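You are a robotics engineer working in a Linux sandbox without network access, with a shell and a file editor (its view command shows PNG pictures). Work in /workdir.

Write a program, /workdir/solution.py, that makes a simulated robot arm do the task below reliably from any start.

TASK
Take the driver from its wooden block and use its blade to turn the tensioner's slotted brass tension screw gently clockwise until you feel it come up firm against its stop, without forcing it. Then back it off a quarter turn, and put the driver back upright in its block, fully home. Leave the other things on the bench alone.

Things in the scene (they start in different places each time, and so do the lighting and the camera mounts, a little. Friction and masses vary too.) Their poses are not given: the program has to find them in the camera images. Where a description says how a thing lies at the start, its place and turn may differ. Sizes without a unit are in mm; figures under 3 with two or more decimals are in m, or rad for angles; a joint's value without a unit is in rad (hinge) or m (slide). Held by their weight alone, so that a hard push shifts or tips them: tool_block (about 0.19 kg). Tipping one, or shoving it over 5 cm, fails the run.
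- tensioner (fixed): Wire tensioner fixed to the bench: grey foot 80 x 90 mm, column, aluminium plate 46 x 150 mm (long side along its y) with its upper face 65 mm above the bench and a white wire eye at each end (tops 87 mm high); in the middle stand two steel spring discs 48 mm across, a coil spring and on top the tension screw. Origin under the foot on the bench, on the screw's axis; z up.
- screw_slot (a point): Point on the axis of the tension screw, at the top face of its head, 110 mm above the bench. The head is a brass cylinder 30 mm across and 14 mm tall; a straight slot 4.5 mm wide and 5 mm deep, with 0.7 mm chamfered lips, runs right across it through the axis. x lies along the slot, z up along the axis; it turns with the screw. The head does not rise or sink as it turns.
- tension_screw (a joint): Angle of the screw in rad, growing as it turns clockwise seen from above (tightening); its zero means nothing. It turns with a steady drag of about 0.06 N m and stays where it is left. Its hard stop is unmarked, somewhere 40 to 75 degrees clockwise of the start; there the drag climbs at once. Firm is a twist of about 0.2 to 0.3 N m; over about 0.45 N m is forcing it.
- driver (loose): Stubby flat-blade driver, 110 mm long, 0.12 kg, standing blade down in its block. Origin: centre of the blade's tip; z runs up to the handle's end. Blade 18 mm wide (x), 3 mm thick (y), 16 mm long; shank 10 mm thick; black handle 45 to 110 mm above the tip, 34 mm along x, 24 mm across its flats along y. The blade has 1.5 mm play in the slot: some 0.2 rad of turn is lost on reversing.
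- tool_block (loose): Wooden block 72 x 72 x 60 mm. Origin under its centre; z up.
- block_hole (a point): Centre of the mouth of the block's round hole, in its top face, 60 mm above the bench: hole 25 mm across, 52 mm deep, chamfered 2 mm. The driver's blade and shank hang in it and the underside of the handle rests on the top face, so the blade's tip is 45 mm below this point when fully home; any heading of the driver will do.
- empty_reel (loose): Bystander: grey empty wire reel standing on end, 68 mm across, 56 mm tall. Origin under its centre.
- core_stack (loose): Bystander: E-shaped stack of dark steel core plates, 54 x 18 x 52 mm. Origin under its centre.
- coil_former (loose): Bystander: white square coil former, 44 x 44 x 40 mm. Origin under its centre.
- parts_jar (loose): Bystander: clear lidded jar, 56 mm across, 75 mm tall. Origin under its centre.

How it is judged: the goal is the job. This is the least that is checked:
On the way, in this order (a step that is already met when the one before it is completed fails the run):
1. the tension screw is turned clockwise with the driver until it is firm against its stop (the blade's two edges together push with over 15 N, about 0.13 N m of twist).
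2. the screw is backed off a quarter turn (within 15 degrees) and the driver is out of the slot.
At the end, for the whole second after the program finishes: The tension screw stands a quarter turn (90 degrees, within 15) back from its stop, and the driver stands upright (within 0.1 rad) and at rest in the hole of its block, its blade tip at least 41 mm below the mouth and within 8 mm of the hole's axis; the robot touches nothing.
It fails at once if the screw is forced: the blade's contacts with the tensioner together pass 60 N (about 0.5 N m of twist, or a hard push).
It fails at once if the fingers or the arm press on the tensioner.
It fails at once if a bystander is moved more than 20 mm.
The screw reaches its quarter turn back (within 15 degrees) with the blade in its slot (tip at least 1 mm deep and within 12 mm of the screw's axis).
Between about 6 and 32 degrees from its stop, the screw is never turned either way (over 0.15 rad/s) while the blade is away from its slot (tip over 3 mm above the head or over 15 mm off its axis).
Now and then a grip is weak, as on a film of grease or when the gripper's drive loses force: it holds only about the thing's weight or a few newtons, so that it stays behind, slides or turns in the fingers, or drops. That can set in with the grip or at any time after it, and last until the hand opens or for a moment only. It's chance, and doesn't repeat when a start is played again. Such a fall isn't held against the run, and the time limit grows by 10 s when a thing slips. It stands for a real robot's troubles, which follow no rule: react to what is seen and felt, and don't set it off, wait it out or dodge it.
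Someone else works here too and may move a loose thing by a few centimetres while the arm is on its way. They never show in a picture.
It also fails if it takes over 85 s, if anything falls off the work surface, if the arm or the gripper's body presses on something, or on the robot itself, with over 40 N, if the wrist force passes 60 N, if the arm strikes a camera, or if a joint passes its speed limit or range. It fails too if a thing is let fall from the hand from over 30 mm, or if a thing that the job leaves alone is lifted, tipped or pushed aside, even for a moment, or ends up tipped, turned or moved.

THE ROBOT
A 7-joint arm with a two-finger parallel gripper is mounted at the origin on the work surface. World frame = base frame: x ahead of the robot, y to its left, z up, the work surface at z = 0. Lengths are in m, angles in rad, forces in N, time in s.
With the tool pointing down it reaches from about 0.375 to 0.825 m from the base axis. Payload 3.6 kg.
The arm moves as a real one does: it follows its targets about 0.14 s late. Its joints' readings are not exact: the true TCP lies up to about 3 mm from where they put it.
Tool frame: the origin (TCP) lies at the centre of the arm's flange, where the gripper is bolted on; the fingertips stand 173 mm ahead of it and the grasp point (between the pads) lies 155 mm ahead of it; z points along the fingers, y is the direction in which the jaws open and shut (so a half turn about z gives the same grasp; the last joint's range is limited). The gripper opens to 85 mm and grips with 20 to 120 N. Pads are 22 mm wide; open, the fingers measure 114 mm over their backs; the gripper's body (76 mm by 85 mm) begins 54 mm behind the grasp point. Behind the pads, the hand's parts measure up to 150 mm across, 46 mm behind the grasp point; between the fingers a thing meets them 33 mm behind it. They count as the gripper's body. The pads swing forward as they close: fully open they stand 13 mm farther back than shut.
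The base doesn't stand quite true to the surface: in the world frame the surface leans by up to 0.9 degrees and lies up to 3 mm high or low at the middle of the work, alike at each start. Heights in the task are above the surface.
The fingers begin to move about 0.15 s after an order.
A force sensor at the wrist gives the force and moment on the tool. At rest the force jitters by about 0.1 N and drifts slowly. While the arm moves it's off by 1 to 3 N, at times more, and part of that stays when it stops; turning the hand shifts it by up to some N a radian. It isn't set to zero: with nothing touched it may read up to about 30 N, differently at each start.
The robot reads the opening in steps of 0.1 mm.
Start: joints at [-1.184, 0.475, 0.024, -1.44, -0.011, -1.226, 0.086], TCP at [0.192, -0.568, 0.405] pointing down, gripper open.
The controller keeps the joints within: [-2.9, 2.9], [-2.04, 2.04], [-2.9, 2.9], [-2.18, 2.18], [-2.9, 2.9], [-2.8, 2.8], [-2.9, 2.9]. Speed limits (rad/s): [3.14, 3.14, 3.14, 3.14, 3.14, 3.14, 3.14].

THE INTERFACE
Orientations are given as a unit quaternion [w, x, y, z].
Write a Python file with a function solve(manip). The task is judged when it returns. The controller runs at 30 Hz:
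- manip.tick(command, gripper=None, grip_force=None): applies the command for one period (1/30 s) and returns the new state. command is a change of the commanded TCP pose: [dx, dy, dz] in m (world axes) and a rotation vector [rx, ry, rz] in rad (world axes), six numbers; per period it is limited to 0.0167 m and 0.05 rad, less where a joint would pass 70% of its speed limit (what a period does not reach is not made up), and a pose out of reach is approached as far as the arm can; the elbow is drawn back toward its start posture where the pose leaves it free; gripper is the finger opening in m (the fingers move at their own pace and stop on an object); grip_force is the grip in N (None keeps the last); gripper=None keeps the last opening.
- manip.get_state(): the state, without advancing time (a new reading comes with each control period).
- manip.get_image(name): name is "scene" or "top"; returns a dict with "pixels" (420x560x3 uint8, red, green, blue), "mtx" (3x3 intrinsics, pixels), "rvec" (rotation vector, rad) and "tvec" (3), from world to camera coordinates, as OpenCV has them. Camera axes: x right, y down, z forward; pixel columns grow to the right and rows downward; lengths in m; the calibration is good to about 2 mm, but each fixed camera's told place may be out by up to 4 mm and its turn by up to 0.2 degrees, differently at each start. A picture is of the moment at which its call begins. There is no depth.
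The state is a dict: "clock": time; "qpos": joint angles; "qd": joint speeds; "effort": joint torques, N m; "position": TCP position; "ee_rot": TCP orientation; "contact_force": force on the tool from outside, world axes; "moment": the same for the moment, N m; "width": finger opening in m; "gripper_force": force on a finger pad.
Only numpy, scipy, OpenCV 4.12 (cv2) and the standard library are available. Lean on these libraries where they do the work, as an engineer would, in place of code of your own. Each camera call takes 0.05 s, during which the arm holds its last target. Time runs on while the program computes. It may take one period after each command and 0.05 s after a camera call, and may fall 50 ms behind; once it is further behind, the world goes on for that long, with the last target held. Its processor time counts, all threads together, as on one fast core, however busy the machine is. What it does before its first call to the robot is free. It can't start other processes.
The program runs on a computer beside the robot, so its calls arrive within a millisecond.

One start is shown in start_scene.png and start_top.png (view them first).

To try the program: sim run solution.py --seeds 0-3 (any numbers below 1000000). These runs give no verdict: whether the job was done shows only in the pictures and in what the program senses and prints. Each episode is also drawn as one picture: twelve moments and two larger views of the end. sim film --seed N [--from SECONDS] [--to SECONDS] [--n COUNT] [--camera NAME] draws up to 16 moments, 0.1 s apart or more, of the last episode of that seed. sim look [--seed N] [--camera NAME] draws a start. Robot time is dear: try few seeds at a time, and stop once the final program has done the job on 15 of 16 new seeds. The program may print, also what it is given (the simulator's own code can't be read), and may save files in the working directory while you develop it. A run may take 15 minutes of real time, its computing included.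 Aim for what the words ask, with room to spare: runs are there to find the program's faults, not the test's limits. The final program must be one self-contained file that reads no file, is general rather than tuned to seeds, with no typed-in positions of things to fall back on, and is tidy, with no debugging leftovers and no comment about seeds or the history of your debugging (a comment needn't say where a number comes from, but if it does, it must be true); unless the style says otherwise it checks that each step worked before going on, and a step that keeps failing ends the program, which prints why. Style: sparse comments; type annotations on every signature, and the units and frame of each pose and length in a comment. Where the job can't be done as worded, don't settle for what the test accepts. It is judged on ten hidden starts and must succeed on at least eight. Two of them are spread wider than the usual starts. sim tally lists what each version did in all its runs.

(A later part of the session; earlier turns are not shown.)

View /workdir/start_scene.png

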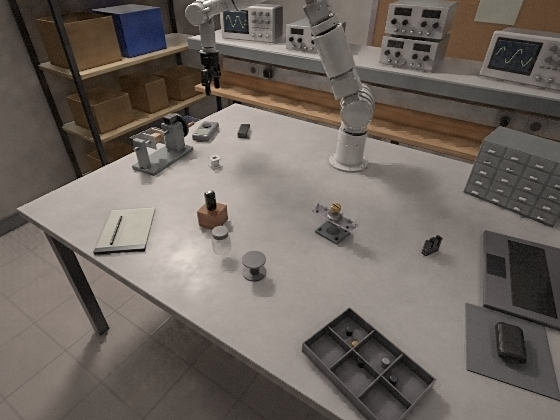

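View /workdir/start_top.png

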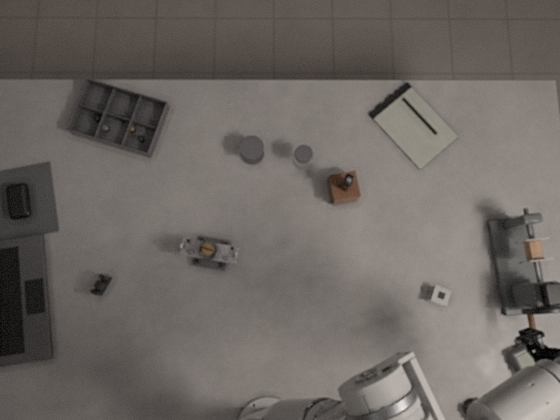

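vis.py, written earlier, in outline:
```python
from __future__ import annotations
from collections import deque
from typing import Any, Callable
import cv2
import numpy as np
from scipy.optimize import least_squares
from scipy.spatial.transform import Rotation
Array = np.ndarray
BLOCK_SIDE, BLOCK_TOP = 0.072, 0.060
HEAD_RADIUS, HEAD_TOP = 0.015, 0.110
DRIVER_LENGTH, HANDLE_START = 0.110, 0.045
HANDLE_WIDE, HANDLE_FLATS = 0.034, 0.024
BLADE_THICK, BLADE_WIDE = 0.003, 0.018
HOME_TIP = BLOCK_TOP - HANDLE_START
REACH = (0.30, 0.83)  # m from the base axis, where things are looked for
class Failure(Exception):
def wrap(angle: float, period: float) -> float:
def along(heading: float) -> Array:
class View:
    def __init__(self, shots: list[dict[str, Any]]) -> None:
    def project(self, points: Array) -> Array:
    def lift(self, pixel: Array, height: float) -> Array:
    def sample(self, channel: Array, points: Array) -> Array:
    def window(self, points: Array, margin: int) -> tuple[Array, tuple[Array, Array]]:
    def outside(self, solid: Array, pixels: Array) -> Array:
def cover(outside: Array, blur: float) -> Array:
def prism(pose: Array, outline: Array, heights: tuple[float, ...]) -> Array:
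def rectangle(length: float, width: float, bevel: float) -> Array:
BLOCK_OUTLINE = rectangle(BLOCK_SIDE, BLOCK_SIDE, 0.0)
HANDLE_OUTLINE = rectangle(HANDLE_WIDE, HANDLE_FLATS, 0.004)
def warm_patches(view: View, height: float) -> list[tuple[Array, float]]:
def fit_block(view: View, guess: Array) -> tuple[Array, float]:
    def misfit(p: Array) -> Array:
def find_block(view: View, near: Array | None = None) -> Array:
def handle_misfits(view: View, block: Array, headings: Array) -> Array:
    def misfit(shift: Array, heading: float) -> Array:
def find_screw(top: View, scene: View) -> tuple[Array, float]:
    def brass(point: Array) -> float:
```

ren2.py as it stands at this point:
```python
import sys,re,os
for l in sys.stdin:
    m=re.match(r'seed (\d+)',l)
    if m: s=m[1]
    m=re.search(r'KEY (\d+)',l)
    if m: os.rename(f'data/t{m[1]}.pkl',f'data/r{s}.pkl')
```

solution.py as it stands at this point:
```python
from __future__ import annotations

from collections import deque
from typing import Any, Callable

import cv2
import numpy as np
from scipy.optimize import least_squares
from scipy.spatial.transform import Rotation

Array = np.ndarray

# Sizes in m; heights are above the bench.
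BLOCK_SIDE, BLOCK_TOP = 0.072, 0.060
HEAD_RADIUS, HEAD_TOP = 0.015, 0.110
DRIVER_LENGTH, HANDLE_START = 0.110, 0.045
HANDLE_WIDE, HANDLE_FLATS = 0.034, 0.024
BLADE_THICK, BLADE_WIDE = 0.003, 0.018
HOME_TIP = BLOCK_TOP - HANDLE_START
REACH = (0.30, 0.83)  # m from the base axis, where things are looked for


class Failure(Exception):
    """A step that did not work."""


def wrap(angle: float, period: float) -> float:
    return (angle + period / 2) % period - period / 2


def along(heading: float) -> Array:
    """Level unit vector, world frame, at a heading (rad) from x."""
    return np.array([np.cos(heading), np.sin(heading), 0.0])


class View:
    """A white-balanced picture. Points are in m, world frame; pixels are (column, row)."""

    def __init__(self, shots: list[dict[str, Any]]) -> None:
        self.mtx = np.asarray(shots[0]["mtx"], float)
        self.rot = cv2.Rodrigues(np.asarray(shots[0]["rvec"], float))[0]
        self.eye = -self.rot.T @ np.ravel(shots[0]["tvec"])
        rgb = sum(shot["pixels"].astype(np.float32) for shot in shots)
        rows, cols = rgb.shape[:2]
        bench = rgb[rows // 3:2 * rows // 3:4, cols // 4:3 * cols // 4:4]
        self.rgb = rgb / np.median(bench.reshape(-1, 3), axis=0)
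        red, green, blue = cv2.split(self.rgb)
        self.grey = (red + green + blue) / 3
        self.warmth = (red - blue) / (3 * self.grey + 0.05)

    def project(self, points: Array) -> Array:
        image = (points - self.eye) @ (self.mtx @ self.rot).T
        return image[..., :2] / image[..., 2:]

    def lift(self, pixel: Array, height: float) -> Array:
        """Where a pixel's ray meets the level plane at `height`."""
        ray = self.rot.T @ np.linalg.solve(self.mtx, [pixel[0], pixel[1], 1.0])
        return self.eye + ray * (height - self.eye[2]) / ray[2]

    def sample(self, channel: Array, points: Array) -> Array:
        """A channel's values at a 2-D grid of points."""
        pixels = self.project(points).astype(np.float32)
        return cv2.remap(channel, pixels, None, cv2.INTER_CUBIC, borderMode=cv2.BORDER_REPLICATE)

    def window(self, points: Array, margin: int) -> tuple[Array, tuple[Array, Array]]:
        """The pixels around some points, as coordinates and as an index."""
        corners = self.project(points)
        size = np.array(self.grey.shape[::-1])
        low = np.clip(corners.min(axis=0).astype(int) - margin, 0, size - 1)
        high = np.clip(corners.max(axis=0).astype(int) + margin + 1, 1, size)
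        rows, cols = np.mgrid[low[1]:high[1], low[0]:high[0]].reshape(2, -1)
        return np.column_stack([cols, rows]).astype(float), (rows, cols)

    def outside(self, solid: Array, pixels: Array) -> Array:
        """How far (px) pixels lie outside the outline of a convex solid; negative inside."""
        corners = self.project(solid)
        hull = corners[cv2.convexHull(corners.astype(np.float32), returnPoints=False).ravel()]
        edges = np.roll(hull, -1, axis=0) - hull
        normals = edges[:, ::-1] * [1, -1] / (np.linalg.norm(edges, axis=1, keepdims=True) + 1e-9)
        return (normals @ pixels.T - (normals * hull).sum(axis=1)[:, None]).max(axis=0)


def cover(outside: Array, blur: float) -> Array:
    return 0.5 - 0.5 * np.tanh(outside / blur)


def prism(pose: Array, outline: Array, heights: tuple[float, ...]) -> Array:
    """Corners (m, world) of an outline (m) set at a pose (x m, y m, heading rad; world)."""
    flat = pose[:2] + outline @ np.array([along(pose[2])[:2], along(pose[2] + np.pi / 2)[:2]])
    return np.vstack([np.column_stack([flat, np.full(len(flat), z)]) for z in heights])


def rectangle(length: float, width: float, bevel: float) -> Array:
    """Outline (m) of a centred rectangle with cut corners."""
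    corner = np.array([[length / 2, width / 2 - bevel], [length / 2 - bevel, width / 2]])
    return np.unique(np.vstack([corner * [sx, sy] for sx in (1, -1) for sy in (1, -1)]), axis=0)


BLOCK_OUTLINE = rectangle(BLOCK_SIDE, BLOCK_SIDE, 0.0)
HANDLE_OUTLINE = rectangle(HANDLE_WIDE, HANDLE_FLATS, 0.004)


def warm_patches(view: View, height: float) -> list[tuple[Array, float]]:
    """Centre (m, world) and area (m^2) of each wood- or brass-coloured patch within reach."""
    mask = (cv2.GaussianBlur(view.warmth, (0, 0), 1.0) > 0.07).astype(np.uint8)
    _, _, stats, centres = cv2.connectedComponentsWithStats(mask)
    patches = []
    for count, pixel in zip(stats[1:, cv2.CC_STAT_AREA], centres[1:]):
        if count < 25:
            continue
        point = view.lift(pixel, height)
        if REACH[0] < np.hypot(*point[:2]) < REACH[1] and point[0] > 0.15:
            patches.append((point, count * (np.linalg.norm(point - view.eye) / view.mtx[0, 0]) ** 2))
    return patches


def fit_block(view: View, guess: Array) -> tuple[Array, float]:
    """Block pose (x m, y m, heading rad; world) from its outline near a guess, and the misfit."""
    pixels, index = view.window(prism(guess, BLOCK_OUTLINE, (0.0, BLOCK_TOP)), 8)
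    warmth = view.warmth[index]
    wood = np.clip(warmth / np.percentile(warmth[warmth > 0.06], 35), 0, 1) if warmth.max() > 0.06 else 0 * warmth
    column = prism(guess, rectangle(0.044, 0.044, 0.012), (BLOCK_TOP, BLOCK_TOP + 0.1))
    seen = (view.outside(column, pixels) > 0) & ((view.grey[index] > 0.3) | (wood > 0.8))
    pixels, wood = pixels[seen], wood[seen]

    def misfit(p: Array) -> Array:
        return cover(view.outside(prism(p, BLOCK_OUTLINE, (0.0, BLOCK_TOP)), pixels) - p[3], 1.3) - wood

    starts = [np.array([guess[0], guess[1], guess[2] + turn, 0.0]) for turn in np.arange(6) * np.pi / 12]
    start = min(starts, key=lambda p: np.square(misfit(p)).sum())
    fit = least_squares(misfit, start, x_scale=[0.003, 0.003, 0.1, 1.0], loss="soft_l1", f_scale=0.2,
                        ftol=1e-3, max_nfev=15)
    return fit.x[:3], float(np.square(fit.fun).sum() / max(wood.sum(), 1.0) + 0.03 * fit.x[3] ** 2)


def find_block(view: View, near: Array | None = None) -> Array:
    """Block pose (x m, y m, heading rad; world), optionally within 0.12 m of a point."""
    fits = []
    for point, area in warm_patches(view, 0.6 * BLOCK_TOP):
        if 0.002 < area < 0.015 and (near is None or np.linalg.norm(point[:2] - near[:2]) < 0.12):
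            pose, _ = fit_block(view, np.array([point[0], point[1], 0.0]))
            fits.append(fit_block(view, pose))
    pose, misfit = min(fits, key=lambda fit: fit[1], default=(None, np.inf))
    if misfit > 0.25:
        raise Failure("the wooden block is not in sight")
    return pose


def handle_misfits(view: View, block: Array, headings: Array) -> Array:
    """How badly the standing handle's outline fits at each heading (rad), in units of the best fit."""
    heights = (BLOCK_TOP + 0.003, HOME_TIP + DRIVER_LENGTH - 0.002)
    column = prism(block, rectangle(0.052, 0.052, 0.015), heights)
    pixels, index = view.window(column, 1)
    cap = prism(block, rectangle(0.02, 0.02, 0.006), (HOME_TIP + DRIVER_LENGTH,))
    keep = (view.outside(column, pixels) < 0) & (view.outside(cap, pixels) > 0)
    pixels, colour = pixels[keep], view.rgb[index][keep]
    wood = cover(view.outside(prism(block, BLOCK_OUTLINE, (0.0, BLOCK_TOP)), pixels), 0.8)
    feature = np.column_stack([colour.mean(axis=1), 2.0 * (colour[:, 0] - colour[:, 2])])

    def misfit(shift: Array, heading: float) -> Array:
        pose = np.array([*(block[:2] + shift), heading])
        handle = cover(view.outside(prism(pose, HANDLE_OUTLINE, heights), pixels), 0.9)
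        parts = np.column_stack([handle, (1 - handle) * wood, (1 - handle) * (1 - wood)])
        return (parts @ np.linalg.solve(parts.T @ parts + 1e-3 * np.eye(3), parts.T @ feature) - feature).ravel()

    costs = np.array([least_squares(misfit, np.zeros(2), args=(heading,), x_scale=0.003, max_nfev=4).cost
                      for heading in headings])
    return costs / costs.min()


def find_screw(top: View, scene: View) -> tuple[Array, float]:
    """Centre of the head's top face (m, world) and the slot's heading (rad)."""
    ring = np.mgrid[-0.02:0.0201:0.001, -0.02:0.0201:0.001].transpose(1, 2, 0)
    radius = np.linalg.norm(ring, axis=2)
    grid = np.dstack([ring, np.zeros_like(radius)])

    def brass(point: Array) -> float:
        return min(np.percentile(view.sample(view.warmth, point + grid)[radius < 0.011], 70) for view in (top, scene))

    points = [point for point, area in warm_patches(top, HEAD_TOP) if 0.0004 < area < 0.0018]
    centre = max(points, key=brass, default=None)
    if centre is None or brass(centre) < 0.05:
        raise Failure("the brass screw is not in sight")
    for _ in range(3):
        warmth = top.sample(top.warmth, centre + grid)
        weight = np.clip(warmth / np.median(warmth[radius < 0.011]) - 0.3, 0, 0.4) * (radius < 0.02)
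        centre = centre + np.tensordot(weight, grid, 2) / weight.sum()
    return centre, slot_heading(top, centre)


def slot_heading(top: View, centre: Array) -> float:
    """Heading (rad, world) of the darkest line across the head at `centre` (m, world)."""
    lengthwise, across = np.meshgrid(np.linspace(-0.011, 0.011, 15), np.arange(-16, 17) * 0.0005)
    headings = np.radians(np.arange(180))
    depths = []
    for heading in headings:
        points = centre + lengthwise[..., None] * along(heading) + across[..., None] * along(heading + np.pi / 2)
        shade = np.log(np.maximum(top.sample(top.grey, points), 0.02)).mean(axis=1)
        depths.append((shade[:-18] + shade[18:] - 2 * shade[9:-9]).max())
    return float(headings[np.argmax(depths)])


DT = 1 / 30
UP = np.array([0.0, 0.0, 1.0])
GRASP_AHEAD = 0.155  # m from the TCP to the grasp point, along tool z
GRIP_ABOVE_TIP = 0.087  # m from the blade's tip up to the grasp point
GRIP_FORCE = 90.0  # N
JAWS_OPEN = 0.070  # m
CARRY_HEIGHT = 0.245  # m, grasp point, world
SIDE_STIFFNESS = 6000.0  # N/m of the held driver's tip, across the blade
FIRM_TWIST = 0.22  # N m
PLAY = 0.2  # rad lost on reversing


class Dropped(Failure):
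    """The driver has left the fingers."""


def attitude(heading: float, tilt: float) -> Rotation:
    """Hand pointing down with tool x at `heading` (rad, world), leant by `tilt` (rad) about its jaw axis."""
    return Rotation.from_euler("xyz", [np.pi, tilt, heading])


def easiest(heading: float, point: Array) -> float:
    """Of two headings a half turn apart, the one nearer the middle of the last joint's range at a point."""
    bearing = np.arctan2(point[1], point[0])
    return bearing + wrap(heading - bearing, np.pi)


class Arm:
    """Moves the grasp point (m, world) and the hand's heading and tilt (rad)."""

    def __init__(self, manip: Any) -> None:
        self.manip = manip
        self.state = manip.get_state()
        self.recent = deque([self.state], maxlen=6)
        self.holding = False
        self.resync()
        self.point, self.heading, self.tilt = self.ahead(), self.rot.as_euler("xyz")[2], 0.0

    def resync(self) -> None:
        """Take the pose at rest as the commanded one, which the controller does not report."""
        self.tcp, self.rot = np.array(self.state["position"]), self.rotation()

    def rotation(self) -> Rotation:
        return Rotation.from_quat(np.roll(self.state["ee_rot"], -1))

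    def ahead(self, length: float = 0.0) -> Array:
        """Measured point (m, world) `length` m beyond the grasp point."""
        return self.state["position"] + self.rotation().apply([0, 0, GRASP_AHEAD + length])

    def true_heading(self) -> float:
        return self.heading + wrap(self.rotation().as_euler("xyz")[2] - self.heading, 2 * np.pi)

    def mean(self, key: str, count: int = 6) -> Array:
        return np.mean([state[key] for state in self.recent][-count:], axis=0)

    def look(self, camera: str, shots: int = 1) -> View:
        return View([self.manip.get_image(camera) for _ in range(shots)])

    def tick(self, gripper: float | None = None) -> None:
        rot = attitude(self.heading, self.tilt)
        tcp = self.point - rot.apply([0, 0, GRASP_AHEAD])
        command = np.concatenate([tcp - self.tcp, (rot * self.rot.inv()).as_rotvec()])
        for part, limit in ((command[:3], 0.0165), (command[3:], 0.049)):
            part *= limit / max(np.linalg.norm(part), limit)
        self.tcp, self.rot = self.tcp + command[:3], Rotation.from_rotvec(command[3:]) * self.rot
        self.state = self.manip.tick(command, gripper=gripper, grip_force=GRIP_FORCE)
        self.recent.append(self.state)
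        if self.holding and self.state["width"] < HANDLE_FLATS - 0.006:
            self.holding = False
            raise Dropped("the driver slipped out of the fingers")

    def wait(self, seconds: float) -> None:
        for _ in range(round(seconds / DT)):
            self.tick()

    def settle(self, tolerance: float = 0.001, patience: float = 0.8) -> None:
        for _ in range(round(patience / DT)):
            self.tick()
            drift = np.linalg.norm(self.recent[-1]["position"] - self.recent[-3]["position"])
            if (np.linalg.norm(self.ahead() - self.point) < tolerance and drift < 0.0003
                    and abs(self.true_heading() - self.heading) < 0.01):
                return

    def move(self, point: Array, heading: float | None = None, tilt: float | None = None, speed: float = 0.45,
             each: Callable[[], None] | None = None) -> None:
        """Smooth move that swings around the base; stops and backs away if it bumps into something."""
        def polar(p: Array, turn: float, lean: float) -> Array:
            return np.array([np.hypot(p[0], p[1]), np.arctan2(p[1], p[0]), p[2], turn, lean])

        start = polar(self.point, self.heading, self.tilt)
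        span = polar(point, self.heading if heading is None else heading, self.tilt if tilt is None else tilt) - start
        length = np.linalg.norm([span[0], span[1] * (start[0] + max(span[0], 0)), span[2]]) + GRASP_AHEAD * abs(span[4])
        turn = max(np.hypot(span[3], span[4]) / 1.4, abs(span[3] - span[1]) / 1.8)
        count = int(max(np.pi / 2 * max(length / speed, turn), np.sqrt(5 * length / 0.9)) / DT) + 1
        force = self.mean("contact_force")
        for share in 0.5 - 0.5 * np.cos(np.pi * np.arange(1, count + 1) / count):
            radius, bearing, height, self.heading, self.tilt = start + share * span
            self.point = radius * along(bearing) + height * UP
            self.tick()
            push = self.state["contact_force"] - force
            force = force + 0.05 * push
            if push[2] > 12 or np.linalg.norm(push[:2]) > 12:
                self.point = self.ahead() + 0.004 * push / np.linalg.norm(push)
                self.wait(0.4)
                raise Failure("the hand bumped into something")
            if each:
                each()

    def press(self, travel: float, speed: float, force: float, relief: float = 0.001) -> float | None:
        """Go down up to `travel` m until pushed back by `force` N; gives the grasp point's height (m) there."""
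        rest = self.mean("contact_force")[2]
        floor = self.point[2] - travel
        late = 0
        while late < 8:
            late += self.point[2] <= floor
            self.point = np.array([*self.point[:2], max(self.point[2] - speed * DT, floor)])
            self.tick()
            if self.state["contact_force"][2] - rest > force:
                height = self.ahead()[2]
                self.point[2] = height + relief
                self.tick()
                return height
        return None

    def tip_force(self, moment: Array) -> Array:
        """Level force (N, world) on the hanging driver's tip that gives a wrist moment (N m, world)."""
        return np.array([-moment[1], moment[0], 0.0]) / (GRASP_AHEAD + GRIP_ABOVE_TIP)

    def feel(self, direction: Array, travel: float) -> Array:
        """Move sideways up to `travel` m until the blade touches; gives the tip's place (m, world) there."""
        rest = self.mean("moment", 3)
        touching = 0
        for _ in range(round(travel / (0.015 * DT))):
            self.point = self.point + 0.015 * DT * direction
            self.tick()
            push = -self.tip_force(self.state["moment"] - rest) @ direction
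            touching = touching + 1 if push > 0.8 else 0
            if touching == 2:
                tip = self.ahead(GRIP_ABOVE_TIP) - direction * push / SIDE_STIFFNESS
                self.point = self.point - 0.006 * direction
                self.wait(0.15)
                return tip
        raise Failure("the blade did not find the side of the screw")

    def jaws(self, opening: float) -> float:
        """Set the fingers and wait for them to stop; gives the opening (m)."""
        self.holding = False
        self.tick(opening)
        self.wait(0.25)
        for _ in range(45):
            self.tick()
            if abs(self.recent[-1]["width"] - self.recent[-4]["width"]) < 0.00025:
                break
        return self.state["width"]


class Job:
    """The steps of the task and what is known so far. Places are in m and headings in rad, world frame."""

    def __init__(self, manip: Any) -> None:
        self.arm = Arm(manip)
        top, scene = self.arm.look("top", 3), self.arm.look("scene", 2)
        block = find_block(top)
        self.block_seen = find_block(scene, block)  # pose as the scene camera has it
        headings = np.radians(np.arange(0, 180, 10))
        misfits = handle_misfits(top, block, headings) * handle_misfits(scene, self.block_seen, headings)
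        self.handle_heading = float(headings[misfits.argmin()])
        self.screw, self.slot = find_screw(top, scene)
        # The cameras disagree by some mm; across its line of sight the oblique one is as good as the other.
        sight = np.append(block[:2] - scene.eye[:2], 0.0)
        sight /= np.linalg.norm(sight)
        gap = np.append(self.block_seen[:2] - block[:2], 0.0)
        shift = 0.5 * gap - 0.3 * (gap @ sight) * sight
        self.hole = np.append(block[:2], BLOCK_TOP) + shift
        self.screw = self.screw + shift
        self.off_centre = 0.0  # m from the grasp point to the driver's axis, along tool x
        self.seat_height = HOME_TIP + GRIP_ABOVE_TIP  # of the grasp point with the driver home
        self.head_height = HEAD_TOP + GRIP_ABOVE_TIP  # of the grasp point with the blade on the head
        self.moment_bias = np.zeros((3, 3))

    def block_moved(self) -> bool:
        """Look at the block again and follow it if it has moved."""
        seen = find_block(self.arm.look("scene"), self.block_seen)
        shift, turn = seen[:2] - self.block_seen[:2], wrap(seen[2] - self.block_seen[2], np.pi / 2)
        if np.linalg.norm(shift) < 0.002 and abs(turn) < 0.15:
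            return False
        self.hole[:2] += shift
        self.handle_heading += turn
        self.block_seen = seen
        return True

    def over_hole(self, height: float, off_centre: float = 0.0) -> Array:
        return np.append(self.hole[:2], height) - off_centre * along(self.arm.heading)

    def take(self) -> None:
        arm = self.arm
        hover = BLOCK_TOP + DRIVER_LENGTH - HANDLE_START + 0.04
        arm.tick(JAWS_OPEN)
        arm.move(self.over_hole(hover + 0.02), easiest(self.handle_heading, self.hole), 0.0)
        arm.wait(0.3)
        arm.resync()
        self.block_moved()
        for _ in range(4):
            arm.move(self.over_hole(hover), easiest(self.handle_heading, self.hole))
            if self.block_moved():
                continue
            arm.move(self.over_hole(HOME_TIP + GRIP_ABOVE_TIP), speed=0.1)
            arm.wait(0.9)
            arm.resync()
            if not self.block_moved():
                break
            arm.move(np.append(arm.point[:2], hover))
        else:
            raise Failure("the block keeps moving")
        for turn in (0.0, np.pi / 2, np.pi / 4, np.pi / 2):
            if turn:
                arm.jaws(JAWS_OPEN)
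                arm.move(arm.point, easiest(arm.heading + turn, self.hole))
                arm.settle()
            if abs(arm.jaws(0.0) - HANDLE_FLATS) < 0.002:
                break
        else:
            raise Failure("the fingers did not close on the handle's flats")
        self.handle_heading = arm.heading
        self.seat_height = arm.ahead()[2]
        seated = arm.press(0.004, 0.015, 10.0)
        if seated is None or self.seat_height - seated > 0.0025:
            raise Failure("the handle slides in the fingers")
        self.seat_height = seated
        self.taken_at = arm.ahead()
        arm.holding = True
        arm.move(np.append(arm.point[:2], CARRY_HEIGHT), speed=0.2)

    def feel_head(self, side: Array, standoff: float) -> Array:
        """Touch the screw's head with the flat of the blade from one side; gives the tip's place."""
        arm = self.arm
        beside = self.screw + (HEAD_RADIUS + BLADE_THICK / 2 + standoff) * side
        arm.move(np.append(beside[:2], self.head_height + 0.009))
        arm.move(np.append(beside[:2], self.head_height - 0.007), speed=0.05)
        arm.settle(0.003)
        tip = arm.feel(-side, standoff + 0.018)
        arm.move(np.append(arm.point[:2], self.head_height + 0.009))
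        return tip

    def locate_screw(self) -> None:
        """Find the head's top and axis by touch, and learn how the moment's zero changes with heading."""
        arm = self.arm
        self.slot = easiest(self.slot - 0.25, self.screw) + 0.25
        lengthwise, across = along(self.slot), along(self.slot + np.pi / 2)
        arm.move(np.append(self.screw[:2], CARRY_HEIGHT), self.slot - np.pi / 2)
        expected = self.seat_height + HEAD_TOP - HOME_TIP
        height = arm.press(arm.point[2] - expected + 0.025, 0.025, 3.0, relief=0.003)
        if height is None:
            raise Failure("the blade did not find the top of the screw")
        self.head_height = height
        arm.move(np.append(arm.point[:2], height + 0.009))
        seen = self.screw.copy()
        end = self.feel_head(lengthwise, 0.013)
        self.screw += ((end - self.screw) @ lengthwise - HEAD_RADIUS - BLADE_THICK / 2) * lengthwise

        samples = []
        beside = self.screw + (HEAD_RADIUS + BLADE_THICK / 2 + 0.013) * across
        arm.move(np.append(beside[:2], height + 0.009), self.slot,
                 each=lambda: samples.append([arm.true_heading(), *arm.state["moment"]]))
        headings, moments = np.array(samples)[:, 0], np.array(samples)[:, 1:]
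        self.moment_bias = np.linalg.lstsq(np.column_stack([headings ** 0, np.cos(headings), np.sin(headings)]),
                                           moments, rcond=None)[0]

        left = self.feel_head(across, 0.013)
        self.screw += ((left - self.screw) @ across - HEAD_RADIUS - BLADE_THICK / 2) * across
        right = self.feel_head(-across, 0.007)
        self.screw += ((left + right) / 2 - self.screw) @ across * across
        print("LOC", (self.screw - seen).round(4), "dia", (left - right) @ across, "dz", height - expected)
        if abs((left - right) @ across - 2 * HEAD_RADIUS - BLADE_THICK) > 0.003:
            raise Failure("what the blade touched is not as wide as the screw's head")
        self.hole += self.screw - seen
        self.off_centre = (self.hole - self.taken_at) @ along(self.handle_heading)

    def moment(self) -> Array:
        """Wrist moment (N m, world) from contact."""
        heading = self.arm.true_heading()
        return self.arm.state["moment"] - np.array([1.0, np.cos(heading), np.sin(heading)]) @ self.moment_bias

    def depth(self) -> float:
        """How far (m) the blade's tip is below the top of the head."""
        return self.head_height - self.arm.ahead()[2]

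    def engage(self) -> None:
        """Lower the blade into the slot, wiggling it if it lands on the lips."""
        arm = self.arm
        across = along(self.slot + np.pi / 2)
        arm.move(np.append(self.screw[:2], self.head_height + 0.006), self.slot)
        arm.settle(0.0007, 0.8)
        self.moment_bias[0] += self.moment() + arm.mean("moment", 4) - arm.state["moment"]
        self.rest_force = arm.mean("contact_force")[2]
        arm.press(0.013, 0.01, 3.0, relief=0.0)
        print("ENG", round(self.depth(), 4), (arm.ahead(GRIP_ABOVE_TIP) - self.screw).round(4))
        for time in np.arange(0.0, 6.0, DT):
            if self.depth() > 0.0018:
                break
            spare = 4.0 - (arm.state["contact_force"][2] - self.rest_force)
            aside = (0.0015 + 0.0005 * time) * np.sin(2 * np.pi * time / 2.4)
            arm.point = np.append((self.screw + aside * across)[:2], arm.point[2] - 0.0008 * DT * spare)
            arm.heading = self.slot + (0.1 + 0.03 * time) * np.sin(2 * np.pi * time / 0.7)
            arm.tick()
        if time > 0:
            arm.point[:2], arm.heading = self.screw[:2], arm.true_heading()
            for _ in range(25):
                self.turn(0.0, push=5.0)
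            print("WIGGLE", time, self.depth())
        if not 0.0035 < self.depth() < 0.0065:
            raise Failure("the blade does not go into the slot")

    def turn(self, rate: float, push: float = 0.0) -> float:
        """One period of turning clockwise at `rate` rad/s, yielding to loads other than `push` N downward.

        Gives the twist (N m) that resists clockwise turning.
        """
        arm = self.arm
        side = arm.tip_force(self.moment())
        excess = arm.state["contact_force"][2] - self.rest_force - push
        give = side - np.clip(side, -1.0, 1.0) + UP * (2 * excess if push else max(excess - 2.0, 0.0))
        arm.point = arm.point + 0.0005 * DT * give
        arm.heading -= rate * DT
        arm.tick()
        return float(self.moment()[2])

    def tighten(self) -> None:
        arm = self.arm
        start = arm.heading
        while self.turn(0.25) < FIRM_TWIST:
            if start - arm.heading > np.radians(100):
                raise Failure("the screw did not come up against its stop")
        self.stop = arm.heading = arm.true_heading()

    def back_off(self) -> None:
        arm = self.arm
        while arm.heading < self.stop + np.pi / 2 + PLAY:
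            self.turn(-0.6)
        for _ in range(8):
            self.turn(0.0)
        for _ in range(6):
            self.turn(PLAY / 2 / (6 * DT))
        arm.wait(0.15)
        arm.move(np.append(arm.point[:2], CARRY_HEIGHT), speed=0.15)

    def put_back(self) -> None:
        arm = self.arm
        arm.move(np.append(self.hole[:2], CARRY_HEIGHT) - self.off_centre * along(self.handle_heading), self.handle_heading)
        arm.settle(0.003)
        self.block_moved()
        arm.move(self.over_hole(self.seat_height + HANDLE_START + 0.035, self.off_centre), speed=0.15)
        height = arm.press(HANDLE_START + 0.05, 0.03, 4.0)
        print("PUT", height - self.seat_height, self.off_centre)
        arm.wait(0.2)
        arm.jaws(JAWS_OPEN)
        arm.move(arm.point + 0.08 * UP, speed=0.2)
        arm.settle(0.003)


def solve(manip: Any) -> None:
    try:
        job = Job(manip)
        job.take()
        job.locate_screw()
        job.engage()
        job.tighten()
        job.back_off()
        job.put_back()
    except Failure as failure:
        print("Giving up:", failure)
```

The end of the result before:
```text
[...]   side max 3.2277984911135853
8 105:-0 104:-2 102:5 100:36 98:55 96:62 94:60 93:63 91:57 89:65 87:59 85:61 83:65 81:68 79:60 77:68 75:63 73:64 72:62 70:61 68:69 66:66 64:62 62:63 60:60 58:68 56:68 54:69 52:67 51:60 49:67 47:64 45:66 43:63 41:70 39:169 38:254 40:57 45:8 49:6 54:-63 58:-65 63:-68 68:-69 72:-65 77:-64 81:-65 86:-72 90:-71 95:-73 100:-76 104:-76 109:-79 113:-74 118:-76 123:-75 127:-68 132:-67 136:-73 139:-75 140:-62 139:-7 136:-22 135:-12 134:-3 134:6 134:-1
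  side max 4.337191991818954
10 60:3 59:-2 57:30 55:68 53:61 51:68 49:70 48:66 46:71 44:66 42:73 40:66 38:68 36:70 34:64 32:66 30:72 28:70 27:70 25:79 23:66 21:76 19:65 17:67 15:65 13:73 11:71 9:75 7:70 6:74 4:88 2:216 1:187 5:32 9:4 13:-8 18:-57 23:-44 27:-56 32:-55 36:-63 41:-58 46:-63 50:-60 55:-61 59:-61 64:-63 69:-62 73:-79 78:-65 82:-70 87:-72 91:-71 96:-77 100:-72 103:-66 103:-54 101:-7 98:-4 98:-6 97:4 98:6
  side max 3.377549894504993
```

```bash
cd /workdir; cat >> vis.py <<'E'


def handle_on_block(scene: View, block: Array) -> bool:
    """Whether the handle hides the wood behind the hole of a block at a pose (x m, y m, heading rad; world)."""
    bearing = np.arctan2(block[1] - scene.eye[1], block[0] - scene.eye[0])
    beyond, aside = np.meshgrid([0.019, 0.023, 0.027], [-0.003, 0.0, 0.003])
    behind = np.append(block[:2], BLOCK_TOP) + beyond[..., None] * along(bearing) + aside[..., None] * along(bearing + np.pi / 2)
    wood = scene.rgb[..., 0] - scene.rgb[..., 2]
    in_front = scene.sample(wood, behind - 0.046 * along(bearing)).mean()
    return bool(scene.sample(wood, behind).mean() < 0.35 * in_front)


def find_fallen(before: list[View], after: list[View], near: Array) -> tuple[Array, float]:
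    """Centre of the lying handle (m, world) and the blade's heading (rad), from top and scene views."""
    cell, height = 0.002, HANDLE_FLATS / 2
    steps = np.arange(-0.22, 0.2201, cell)
    grid = np.dstack([*np.meshgrid(near[0] + steps, near[1] + steps, indexing="ij"), np.full((len(steps),) * 2, height)])
    was, now = before[0].sample(before[0].grey, grid), after[0].sample(after[0].grey, grid)
    dark = np.clip((was - now) / (was + 0.1), 0, 1) * (after[0].sample(after[0].warmth, grid) < 0.08)
    offsets = np.mgrid[-24:25, -24:25].transpose(1, 2, 0) * cell
    best = (0.0, near, 0.0)
    for heading in np.radians(np.arange(0, 180, 4)):
        gap = np.maximum(np.abs(offsets @ along(heading)[:2]) - (DRIVER_LENGTH - HANDLE_START) / 2,
                         np.abs(offsets @ along(heading + np.pi / 2)[:2]) - HANDLE_WIDE / 2 + 0.002)
        inside = cover(gap, cell)
        around = cover(gap - 0.009, cell) - inside
        score = cv2.filter2D(dark, -1, inside / inside.sum() - around / around.sum())
        peak = np.unravel_index(score.argmax(), score.shape)
        if score[peak] > best[0]:
            best = (score[peak], grid[peak], heading)
    contrast, centre, heading = best
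    if contrast < 0.15:
        raise Failure("the fallen driver is not in sight")

    def shank(direction: float) -> float:
        reach, aside = np.meshgrid(np.linspace(0.039, 0.073, 12), np.arange(-9, 10) * cell)
        points = centre + reach[..., None] * along(direction) + aside[..., None] * along(direction + np.pi / 2)
        total = 0.0
        for old, new in zip(before, after):
            change = (new.sample(new.grey, points) - old.sample(old.grey, points)).mean(axis=1)
            total += np.abs(change[:-10] + change[10:] - 2 * change[5:-5]).max()
        return total

    print("FALLEN", contrast, centre, np.degrees(heading), shank(heading), shank(heading + np.pi))
    return centre, max((heading, heading + np.pi), key=shank)
E
python3 - <<'E'
s=open('ctl.py').read()
def rep(a,b):
    global s
    assert s.count(a)==1,(a,s.count(a)); s=s.replace(a,b)
rep('''class Dropped(Failure):
    """The driver has left the fingers."""''','''class Slip(Failure):
    """The grip on the driver has given way."""''')
rep("PLAY = 0.2  # rad lost on reversing","PLAY = 0.22  # rad lost on reversing\nATTEMPTS = 5")
rep("        self.holding = False\n        self.resync()","        self.holding = False\n        self.firm_width: float | None = None  # m, while the grip is known to be sound\n        self.resync()")
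rep('''        if self.holding and self.state["width"] < HANDLE_FLATS - 0.006:
            self.holding = False
            raise Dropped("the driver slipped out of the fingers")
''','''        width = self.state["width"]
        if self.holding and width < HANDLE_FLATS - 0.006:
            self.holding, self.firm_width = False, None
            raise Slip("the driver slipped out of the fingers")
        if self.firm_width and (self.state["gripper_force"] < GRIP_FORCE / 2 or abs(width - self.firm_width) > 0.002):
            self.firm_width = None
            raise Slip("the grip went weak")
''')
rep("""                self.point[2] = height + relief
                self.tick()
""","""                self.point[2] = height + relief
                self.wait(0.2)
""")
rep('''        self.holding = False
        self.tick(opening)''','''        self.holding, self.firm_width = False, None
        self.tick(opening)''')
rep('''        return self.state["width"]

''','''        return self.state["width"]

    def rise(self, height: float, speed: float = 0.2) -> None:
        """Go straight up to at least `height` (m, world)."""
        self.move(np.append(self.point[:2], max(height, self.point[2])), speed=speed)

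    def prove_grip(self) -> float:
        """Push the held driver onto what it stands on to see that it stays put; gives the grasp point's height."""
        start = self.ahead()[2]
        height = self.press(0.005, 0.015, 7.0)
        if height is None or start - height > 0.003 or self.state["gripper_force"] < GRIP_FORCE / 2:
            self.firm_width = None
            raise Slip("the handle slides in the fingers")
        self.holding, self.firm_width = True, self.state["width"]
        return height

''')
a=s.index("class Job:")
s=s[:a]+'''class Job:
    """The steps of the task and what is known so far. Places are in m and headings in rad, world frame."""

    def __init__(self, manip: Any) -> None:
        self.arm = Arm(manip)
        top, scene = self.first_views = [self.arm.look("top", 3), self.arm.look("scene", 2)]
        block = find_block(top)
        self.block_seen = find_block(scene, block)  # pose as the scene camera has it
        headings = np.radians(np.arange(0, 180, 10))
        misfits = handle_misfits(top, block, headings) * handle_misfits(scene, self.block_seen, headings)
        self.handle_heading = float(headings[misfits.argmin()])
        screw, slot = find_screw(top, scene)

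        # The cameras disagree by some mm. Across its line of sight the oblique one is as good as the other.
        sight = along(np.arctan2(block[1] - scene.eye[1], block[0] - scene.eye[0]))
        gap = np.append(self.block_seen[:2] - block[:2], 0.0)
        self.top_error = 0.5 * gap - 0.3 * (gap @ sight) * sight  # to add to what the top camera sees
        self.hole = np.append(block[:2], BLOCK_TOP) + self.top_error
        self.screw = screw + self.top_error
        self.slot = self.first_slot = easiest(slot - 0.25, screw) + 0.25

        self.taken_at = self.hole.copy()  # where the grasp point was when the driver was last taken
        self.seat_height = HOME_TIP + GRIP_ABOVE_TIP  # of the grasp point with the driver home
        self.head_height = HEAD_TOP + GRIP_ABOVE_TIP  # of the grasp point with the blade on the head
        self.moment_bias = np.zeros((3, 3))  # N m; factors of 1, cos(heading) and sin(heading)
        self.rest_force = 0.0  # N upward, with the driver hanging free
        self.stop = 0.0  # hand's heading with the screw firm
        self.screw_set = False

    def block_moved(self, tolerance: float = 0.0025) -> bool:
        """Look at the block again and follow it if it has moved more than `tolerance` m."""
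        seen = find_block(self.arm.look("scene"), self.block_seen)
        shift, turn = seen[:2] - self.block_seen[:2], wrap(seen[2] - self.block_seen[2], np.pi / 2)
        if np.linalg.norm(shift) < tolerance:
            return False
        print(f"The block has moved {1000 * np.linalg.norm(shift):.0f} mm.")
        self.hole[:2] += shift
        self.taken_at[:2] += shift
        self.handle_heading += turn
        self.block_seen = seen
        return True

    def driver_home(self) -> bool:
        self.block_moved()
        return handle_on_block(self.arm.look("scene", 2), self.block_seen)

    def reach_handle(self) -> None:
        """Bring the open fingers around the standing handle."""
        arm = self.arm
        hover = HOME_TIP + DRIVER_LENGTH + 0.04
        arm.tick(JAWS_OPEN)
        arm.move(np.append(self.hole[:2], hover), easiest(self.handle_heading, self.hole), 0.0)
        arm.wait(0.3)
        arm.resync()
        for _ in range(4):
            if self.block_moved():
                arm.move(np.append(self.hole[:2], hover), easiest(self.handle_heading, self.hole))
                continue
            arm.move(np.append(self.hole[:2], HOME_TIP + GRIP_ABOVE_TIP), speed=0.08)
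            arm.wait(0.9)
            arm.resync()
            if not self.block_moved(0.005):
                return
            arm.rise(hover)
            arm.move(np.append(self.hole[:2], hover), easiest(self.handle_heading, self.hole))
        raise Failure("the block keeps moving")

    def grip_flats(self) -> None:
        """Close on the handle's flats. A wider grip means it has jammed askew, by an angle that the width tells."""
        arm = self.arm
        sense, last = 1.0, np.inf
        for tries in range(7):
            excess = arm.jaws(0.0) - SQUEEZED_FLATS
            print("GRIP", round(excess * 1000, 1), round(np.degrees(arm.heading)))
            if excess < -0.003:
                raise Failure("the fingers closed on nothing")
            if excess < 0.0006 + 0.0002 * tries:
                return
            if abs(excess - (HANDLE_WIDE - HANDLE_FLATS)) < 0.0012:
                turn, last = np.pi / 2, np.inf
            else:
                sense = sense if excess < last else -sense
                turn, last = sense * min(excess / PAD_WIDTH, 0.6), excess
            arm.jaws(arm.state["width"] + 0.008 if abs(turn) < 0.2 else JAWS_OPEN)
            heading = arm.heading + turn
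            arm.move(arm.point, easiest(heading, self.hole) if abs(turn) > 1 else heading)
            arm.settle()
        raise Failure("the fingers do not close on the handle's flats")

    def take(self) -> None:
        arm = self.arm
        self.reach_handle()
        self.grip_flats()
        self.handle_heading = arm.heading
        self.seat_height = arm.prove_grip()
        self.taken_at = arm.ahead()
        arm.rise(CARRY_HEIGHT)

    def touch_top(self, heading: float) -> None:
        arm = self.arm
        arm.rise(CARRY_HEIGHT)
        arm.move(np.append(self.screw[:2], CARRY_HEIGHT), heading)
        expected = self.seat_height + HEAD_TOP - HOME_TIP
        height = arm.press(CARRY_HEIGHT - expected + 0.025, 0.025, 3.0, relief=0.003)
        if height is None:
            raise Failure("the blade did not find the top of the screw")
        if height - expected > 0.018:
            raise Failure("the driver has slid down in the fingers")
        self.head_height = height
        arm.rise(height + 0.009)

    def touch_side(self, side: Array, standoff: float) -> Array:
        """Touch the head with the flat of the blade from `standoff` m out along `side`; gives the tip's place."""
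        arm = self.arm
        beside = self.screw + (HEAD_RADIUS + BLADE_THICK / 2 + standoff) * side
        arm.move(np.append(beside[:2], self.head_height + 0.009))
        arm.move(np.append(beside[:2], self.head_height - 0.007), speed=0.05)
        arm.settle(0.003)
        tip = arm.feel(-side, standoff + 0.018)
        arm.rise(self.head_height + 0.009)
        return tip

    def turn_in_air(self, point: Array, heading: float) -> None:
        """Move to a point and heading, learning on the way how the moment's zero changes with heading."""
        arm = self.arm
        samples = []
        arm.move(point, heading, each=lambda: samples.append([arm.true_heading(), *arm.state["moment"]]))
        headings, moments = np.array(samples)[:, 0], np.array(samples)[:, 1:]
        terms = np.column_stack([np.ones_like(headings), np.cos(headings), np.sin(headings)])
        self.moment_bias = np.linalg.lstsq(terms, moments, rcond=None)[0]

    def locate_screw(self) -> None:
        """Find the head's top and axis by touch; the cameras are not exact enough for the slot."""
        arm = self.arm
        lengthwise, across = along(self.first_slot), along(self.first_slot + np.pi / 2)
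        crosswise = self.first_slot - np.pi / 2
        self.touch_top(crosswise if self.slot - crosswise > np.pi / 4 else self.first_slot)
        arm.move(arm.point, crosswise)
        radius = HEAD_RADIUS + BLADE_THICK / 2

        self.correct(((self.touch_side(lengthwise, 0.013) - self.screw) @ lengthwise - radius) * lengthwise)
        self.turn_in_air(np.append((self.screw + (radius + 0.013) * across)[:2], arm.point[2]), self.first_slot)
        left = (self.touch_side(across, 0.013) - self.screw) @ across
        self.correct((left - radius) * across)
        right = (self.touch_side(-across, 0.007) - self.screw) @ across
        print("LOC", self.top_error.round(4), "dia", round(radius - right, 4))
        if abs(right + radius) > 0.003:
            raise Failure("what the blade touched is not as wide as the screw's head")
        self.correct((right + radius) / 2 * across)

    def correct(self, error: Array) -> None:
        """Shift all that was placed by camera by an error (m, world) found by touch."""
        self.screw += error
        self.hole += error
        self.top_error += error

    def moment(self) -> Array:
        """Wrist moment (N m, world) from contact."""
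        heading = self.arm.true_heading()
        return self.arm.state["moment"] - np.array([1.0, np.cos(heading), np.sin(heading)]) @ self.moment_bias

    def depth(self) -> float:
        """How far (m) the blade's tip is below the top of the head."""
        return self.head_height - self.arm.ahead()[2]

    def wiggle(self) -> None:
        """Rub the blade lightly over the slot's lips until it drops in, then let it sink."""
        arm = self.arm
        across = along(self.slot + np.pi / 2)
        for time in np.arange(0.0, 6.0, DT):
            if self.depth() > 0.0018:
                break
            spare = 4.0 - (arm.state["contact_force"][2] - self.rest_force)
            aside = (0.0012 + 0.0004 * time) * np.sin(2 * np.pi * time / 2.4)
            arm.point = np.append((self.screw + aside * across)[:2], arm.point[2] - 0.0008 * DT * spare)
            arm.heading = self.slot + (0.1 + 0.03 * time) * np.sin(2 * np.pi * time / 1.0)
            arm.tick()
        arm.point[:2], arm.heading = self.screw[:2], arm.true_heading()
        for _ in range(60):
            if self.depth() > 0.0043:
                break
            self.turn(np.clip(-4.0 * self.moment()[2], -0.3, 0.3), push=7.0)
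        print("WIGGLE", time, self.depth(), np.degrees(arm.heading - self.slot))

    def engage(self) -> None:
        arm = self.arm
        arm.move(np.append(self.screw[:2], self.head_height + 0.006), self.slot)
        arm.settle(0.0007, 0.8)
        self.moment_bias[0] += self.moment() + arm.mean("moment", 4) - arm.state["moment"]
        self.rest_force = arm.mean("contact_force")[2]
        arm.press(0.014, 0.01, 3.0, relief=0.0003)
        print("ENG", round(self.depth(), 4), (arm.ahead(GRIP_ABOVE_TIP) - self.screw).round(4))
        if self.depth() < 0.0035:
            self.wiggle()
        if not 0.0035 < self.depth() < 0.0065:
            raise Failure("the blade does not go into the slot")

    def turn(self, rate: float, push: float = 0.0) -> float:
        """One period of turning clockwise at `rate` rad/s, yielding to loads other than `push` N downward.

        Gives the twist (N m) that resists clockwise turning.
        """
        arm = self.arm
        side = arm.tip_force(self.moment())
        excess = arm.state["contact_force"][2] - self.rest_force - push
        give = side - np.clip(side, -1.0, 1.0) + UP * (2 * excess if push else max(excess - 3.0, 0.0))
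        arm.point = arm.point + 0.0005 * DT * give
        arm.heading -= rate * DT
        arm.tick()
        self.slot = float(np.clip(self.slot, arm.true_heading() - PLAY / 2, arm.true_heading() + PLAY / 2))
        twist = float(self.moment()[2])
        if abs(twist) > 0.36:
            arm.heading = arm.true_heading() + np.sign(twist) * 0.1
            raise Failure("the blade is twisted too hard")
        return twist

    def tighten(self) -> None:
        arm = self.arm
        while self.turn(0.22) < FIRM_TWIST:
            if self.first_slot - arm.heading > np.radians(100):
                raise Failure("the screw did not come up against its stop")
        self.stop = arm.heading = arm.true_heading()
        if self.first_slot - self.stop < np.radians(30):
            raise Failure("the blade jammed well short of the stop")

    def back_off(self) -> None:
        """Take up the play until the screw's drag is felt, and turn a quarter from there."""
        arm = self.arm
        while self.turn(-0.4) > -DRAG / 2 or arm.true_heading() < self.stop + PLAY / 2:
            if arm.true_heading() > self.stop + 2 * PLAY:
                raise Failure("the screw does not follow the blade back")
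        goal = arm.true_heading() + np.pi / 2
        print("PLAY", round(arm.true_heading() - self.stop, 3))
        while arm.heading < goal - 1e-6:
            self.turn(-min(0.6, (goal - arm.heading) / DT))
            if self.depth() < 0.002:
                raise Failure("the blade rode up out of the slot")
        for rate in [0.0] * 10 + [PLAY / 2 / (6 * DT)] * 6 + [0.0] * 5:
            self.turn(rate)
        self.screw_set = True
        arm.prove_grip()

    def lower_home(self, target: Callable[[], Array], heading: float, tilt: float) -> None:
        """Lower the driver into the hole and let go. `target` gives the grasp point (m, world) with it home."""
        arm = self.arm
        clear = HANDLE_START + 0.035
        for forward, aside in ((0, 0), (0, 0), (0.007, 0), (-0.007, 0), (0, 0.007), (0, -0.007)):
            nudge = forward * along(heading) + aside * along(heading + np.pi / 2)
            if np.linalg.norm((target() + nudge - arm.point)[:2]) > 0.001 and arm.point[2] > target()[2] + HANDLE_START:
                arm.move(np.append((target() + nudge)[:2], arm.point[2]), heading, tilt)
            if arm.point[2] > target()[2] + clear:
                arm.move(target() + nudge + clear * UP, heading, tilt, speed=0.15)
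                while self.block_moved():
                    arm.move(target() + nudge + clear * UP)
            height = arm.press(arm.point[2] - target()[2] + 0.015, 0.03, 4.0)
            print("PUT", None if height is None else round(height - target()[2], 4))
            if height is not None and height - target()[2] < 0.033:
                arm.jaws(JAWS_OPEN)
                arm.rise(HOME_TIP + DRIVER_LENGTH + 0.05)
                arm.settle(0.003)
                if not self.driver_home():
                    raise Failure("the driver is not standing in its block")
                return
            arm.rise(target()[2] + clear + 0.002)
        raise Failure("the blade does not go into the block's hole")

    def put_back(self) -> None:
        arm = self.arm
        heading = easiest(self.handle_heading, self.hole) if abs(arm.heading - self.handle_heading) > 0.1 else arm.heading
        blade = along(heading)

        def target() -> Array:
            # The jaws centred the handle across its flats only; along them it sits where it stood.
            place = self.hole + ((self.taken_at - self.hole) @ blade) * blade
            return np.append(place[:2], self.seat_height)

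        if np.linalg.norm((arm.point - self.hole)[:2]) > 0.015:
            arm.rise(CARRY_HEIGHT, speed=0.15)
        self.lower_home(target, heading, 0.0)

    def regrip_on_screw(self) -> None:
        """Stand the driver on the screw's head, where it cannot fall, and grip it afresh."""
        arm = self.arm
        if np.linalg.norm((arm.point - self.screw)[:2]) > 0.006:
            arm.rise(self.head_height + 0.025)
            arm.move(np.append(self.screw[:2], arm.point[2]))
        arm.press(arm.point[2] - self.head_height + 0.008, 0.025, 3.0)
        arm.jaws(HANDLE_FLATS + 0.014)
        arm.move(np.append(arm.point[:2], self.head_height - 0.002))
        arm.settle()
        if abs(arm.jaws(0.0) - SQUEEZED_FLATS) > 0.003:
            raise Failure("the handle is no longer between the fingers")
        arm.holding = True
        arm.prove_grip()

    def fetch_fallen(self) -> None:
        """Pick the lying driver up with the hand leant one way, and stand it in the block leant the other."""
        arm = self.arm
        fell_at = arm.point.copy()
        bearing = np.arctan2(fell_at[1], fell_at[0])
        aside = bearing - np.copysign(0.9, bearing)
        arm.move(0.55 * along(aside) + CARRY_HEIGHT * UP, aside, 0.0)
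        arm.settle(0.005)
        handle, pointing = find_fallen(self.first_views, [arm.look("top", 3), arm.look("scene", 2)], fell_at)
        handle = handle + self.top_error
        if np.linalg.norm((handle - self.screw)[:2]) < 0.075:
            raise Failure("the fallen driver lies too close to the tensioner to be picked up")

        heading = easiest(pointing, handle)
        sense = np.sign(np.cos(heading - pointing))
        above = handle - 0.006 * along(pointing)
        arm.tick(0.06)
        arm.move(np.append(above[:2], CARRY_HEIGHT - 0.04), heading, -sense * PICK_LEAN)
        arm.move(np.append(above[:2], 0.06), speed=0.2)
        arm.wait(0.3)
        arm.resync()
        touch = arm.press(0.06, 0.025, 4.0, relief=0.007)
        if touch is None or touch > 0.032:
            raise Failure("the fingers cannot get down beside the fallen driver")
        arm.settle()
        width = arm.jaws(0.0)
        print("PICK", touch, width, arm.ahead() - arm.point, arm.state["qpos"].round(2))
        if not HANDLE_FLATS - 0.003 < width < HANDLE_WIDE + 0.005:
            raise Failure("the fingers missed the fallen driver")
        arm.holding = True
        bench = touch - FINGER_DROP
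        thickness = HANDLE_FLATS if width > (HANDLE_FLATS + HANDLE_WIDE) / 2 else HANDLE_WIDE
        over_axis = arm.ahead()[2] - bench - thickness / 2
        arm.rise(CARRY_HEIGHT - 0.04)

        # The fingers point around the base toward the tensioner, which keeps the wrist clear of it.
        bearing = np.arctan2(self.hole[1], self.hole[0])
        toward = np.sign(np.arctan2(self.screw[1], self.screw[0]) - bearing)
        heading = bearing - sense * toward * np.pi / 2
        tilt = sense * (np.pi / 2 - PICK_LEAN)

        def target() -> Array:
            place = self.hole + sense * over_axis * along(heading)
            return np.append(place[:2], HOME_TIP + (DRIVER_LENGTH + HANDLE_START) / 2 + 0.006)

        arm.move(np.append(target()[:2], CARRY_HEIGHT), heading, tilt)
        arm.wait(0.5)
        arm.resync()
        self.lower_home(target, heading, tilt)
        self.handle_heading = heading + np.pi / 2 * (thickness == HANDLE_FLATS)

    def recover(self, failure: Failure) -> None:
        """Get back to the driver either held soundly or standing in its block."""
        arm = self.arm
        arm.wait(0.3)
        if not arm.holding:
            arm.jaws(JAWS_OPEN)
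            at_block = np.linalg.norm((arm.point - self.hole)[:2]) < 0.05
            arm.rise(HOME_TIP + DRIVER_LENGTH + 0.05 if at_block else CARRY_HEIGHT)
            if not self.driver_home():
                self.fetch_fallen()
        elif arm.tilt:
            self.resume_lowering()
        elif isinstance(failure, Slip) and np.linalg.norm((arm.point - self.screw)[:2]) < 0.05:
            self.regrip_on_screw()
        else:
            self.put_back()

    def finish(self) -> None:
        """Do what remains of the task."""
        if not self.screw_set:
            if not self.arm.holding:
                self.take()
            self.locate_screw()
            self.engage()
            self.tighten()
            self.back_off()
        if self.arm.holding:
            self.put_back()


def solve(manip: Any) -> None:
    try:
        job = Job(manip)
    except Failure as failure:
        print(f"Giving up: {failure}.")
        return
    trouble = None
    for _ in range(ATTEMPTS):
        try:
            if trouble:
                job.recover(trouble)
            job.finish()
            print("Done: the screw is a quarter turn back from its stop and the driver is in its block.")
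            return
        except Failure as failure:
            trouble = failure
            print(f"At {job.arm.state['clock']:.1f} s: {failure}.")
    print(f"Giving up after {ATTEMPTS} attempts: {trouble}.")
'''
rep("        elif arm.tilt:\n            self.resume_lowering()\n","")
rep("ATTEMPTS = 5","""DRAG = 0.06  # N m
PAD_WIDTH = 0.022  # m
SQUEEZED_FLATS = 0.0231  # m, the opening read on the handle's flats at GRIP_FORCE
PICK_LEAN = np.radians(30)
FINGER_DROP = 0.0155  # m from the grasp point down to the open fingers' lowest corner, at PICK_LEAN
ATTEMPTS = 6""")
open('ctl.py','w').write(s)
E
python3 - <<'E'
import pickle,numpy as np,glob
from vis import *
for s in (2,3,4,5,6,7,8,9,10):
    log,ims=pickle.load(open(f'data/r{s}.pkl','rb'))
    b=find_block(View([ims[0][2]])); b0=find_block(View([ims[1][2]]),b); o=[]
    for t,c,im in ims[1:]:
        if c=='scene':
            v=View([im]); p=find_block(v,b0)
            bearing = np.arctan2(p[1] - v.eye[1], p[0] - v.eye[0])
            beyond, aside = np.meshgrid([0.019, 0.023, 0.027], [-0.003, 0.0, 0.003])
            behind = np.append(p[:2], BLOCK_TOP) + beyond[..., None] * along(bearing) + aside[..., None] * along(bearing + np.pi / 2)
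            wood = v.rgb[..., 0] - v.rgb[..., 2]
            o.append('%.0fs:%.1fmm/%.2f r=%.2f'%(t,np.linalg.norm((p-b0)[:2])*1e3,fit_block(v,p)[1],v.sample(wood, behind).mean()/v.sample(wood, behind - 0.046 * along(bearing)).mean()))
    print(s,' | '.join(o))
E
```

```text
2 0s:0.0mm/0.01 r=0.06 | 3s:0.3mm/0.01 r=0.07 | 3s:0.2mm/0.01 r=0.07 | 5s:0.1mm/0.01 r=0.02 | 41s:1.8mm/0.01 r=0.90 | 50s:2.0mm/0.01 r=0.08
3 0s:0.0mm/0.01 r=0.04 | 4s:0.1mm/0.01 r=0.03 | 4s:0.1mm/0.01 r=0.06 | 6s:0.2mm/0.03 r=0.03 | 11s:0.2mm/0.01 r=0.06
4 0s:0.0mm/0.03 r=0.12 | 3s:0.5mm/0.03 r=0.12 | 3s:0.6mm/0.03 r=0.12 | 5s:0.3mm/0.03 r=0.06 | 35s:0.8mm/0.03 r=0.98 | 43s:0.6mm/0.03 r=0.11
5 0s:0.0mm/0.01 r=0.06 | 4s:0.1mm/0.01 r=0.06 | 5s:0.1mm/0.01 r=0.05 | 7s:0.1mm/0.01 r=-0.01
6 0s:0.0mm/0.01 r=0.05 | 3s:0.1mm/0.01 r=0.06 | 4s:0.1mm/0.01 r=0.07 | 6s:0.3mm/0.04 r=0.07 | 18s:2.1mm/0.01 r=1.06
7 0s:0.0mm/0.01 r=0.08 | 4s:0.2mm/0.01 r=0.06 | 4s:0.1mm/0.01 r=0.06 | 6s:0.2mm/0.01 r=0.05 | 36s:0.4mm/0.01 r=0.91 | 45s:0.1mm/0.01 r=0.09
8 0s:0.0mm/0.02 r=0.17 | 3s:0.6mm/0.03 r=0.20 | 3s:0.6mm/0.03 r=0.18 | 5s:0.5mm/0.03 r=0.15 | 36s:0.6mm/0.03 r=1.01 | 44s:0.4mm/0.03 r=0.16
9 0s:0.0mm/0.01 r=0.09 | 3s:0.2mm/0.02 r=0.05 | 4s:0.2mm/0.02 r=0.07 | 6s:0.1mm/0.01 r=0.05
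10 0s:0.0mm/0.01 r=0.19 | 3s:0.8mm/0.01 r=0.17 | 3s:0.7mm/0.01 r=0.19 | 5s:1.5mm/0.01 r=0.17 | 34s:0.9mm/0.01 r=0.84 | 42s:0.8mm/0.01 r=0.20
```

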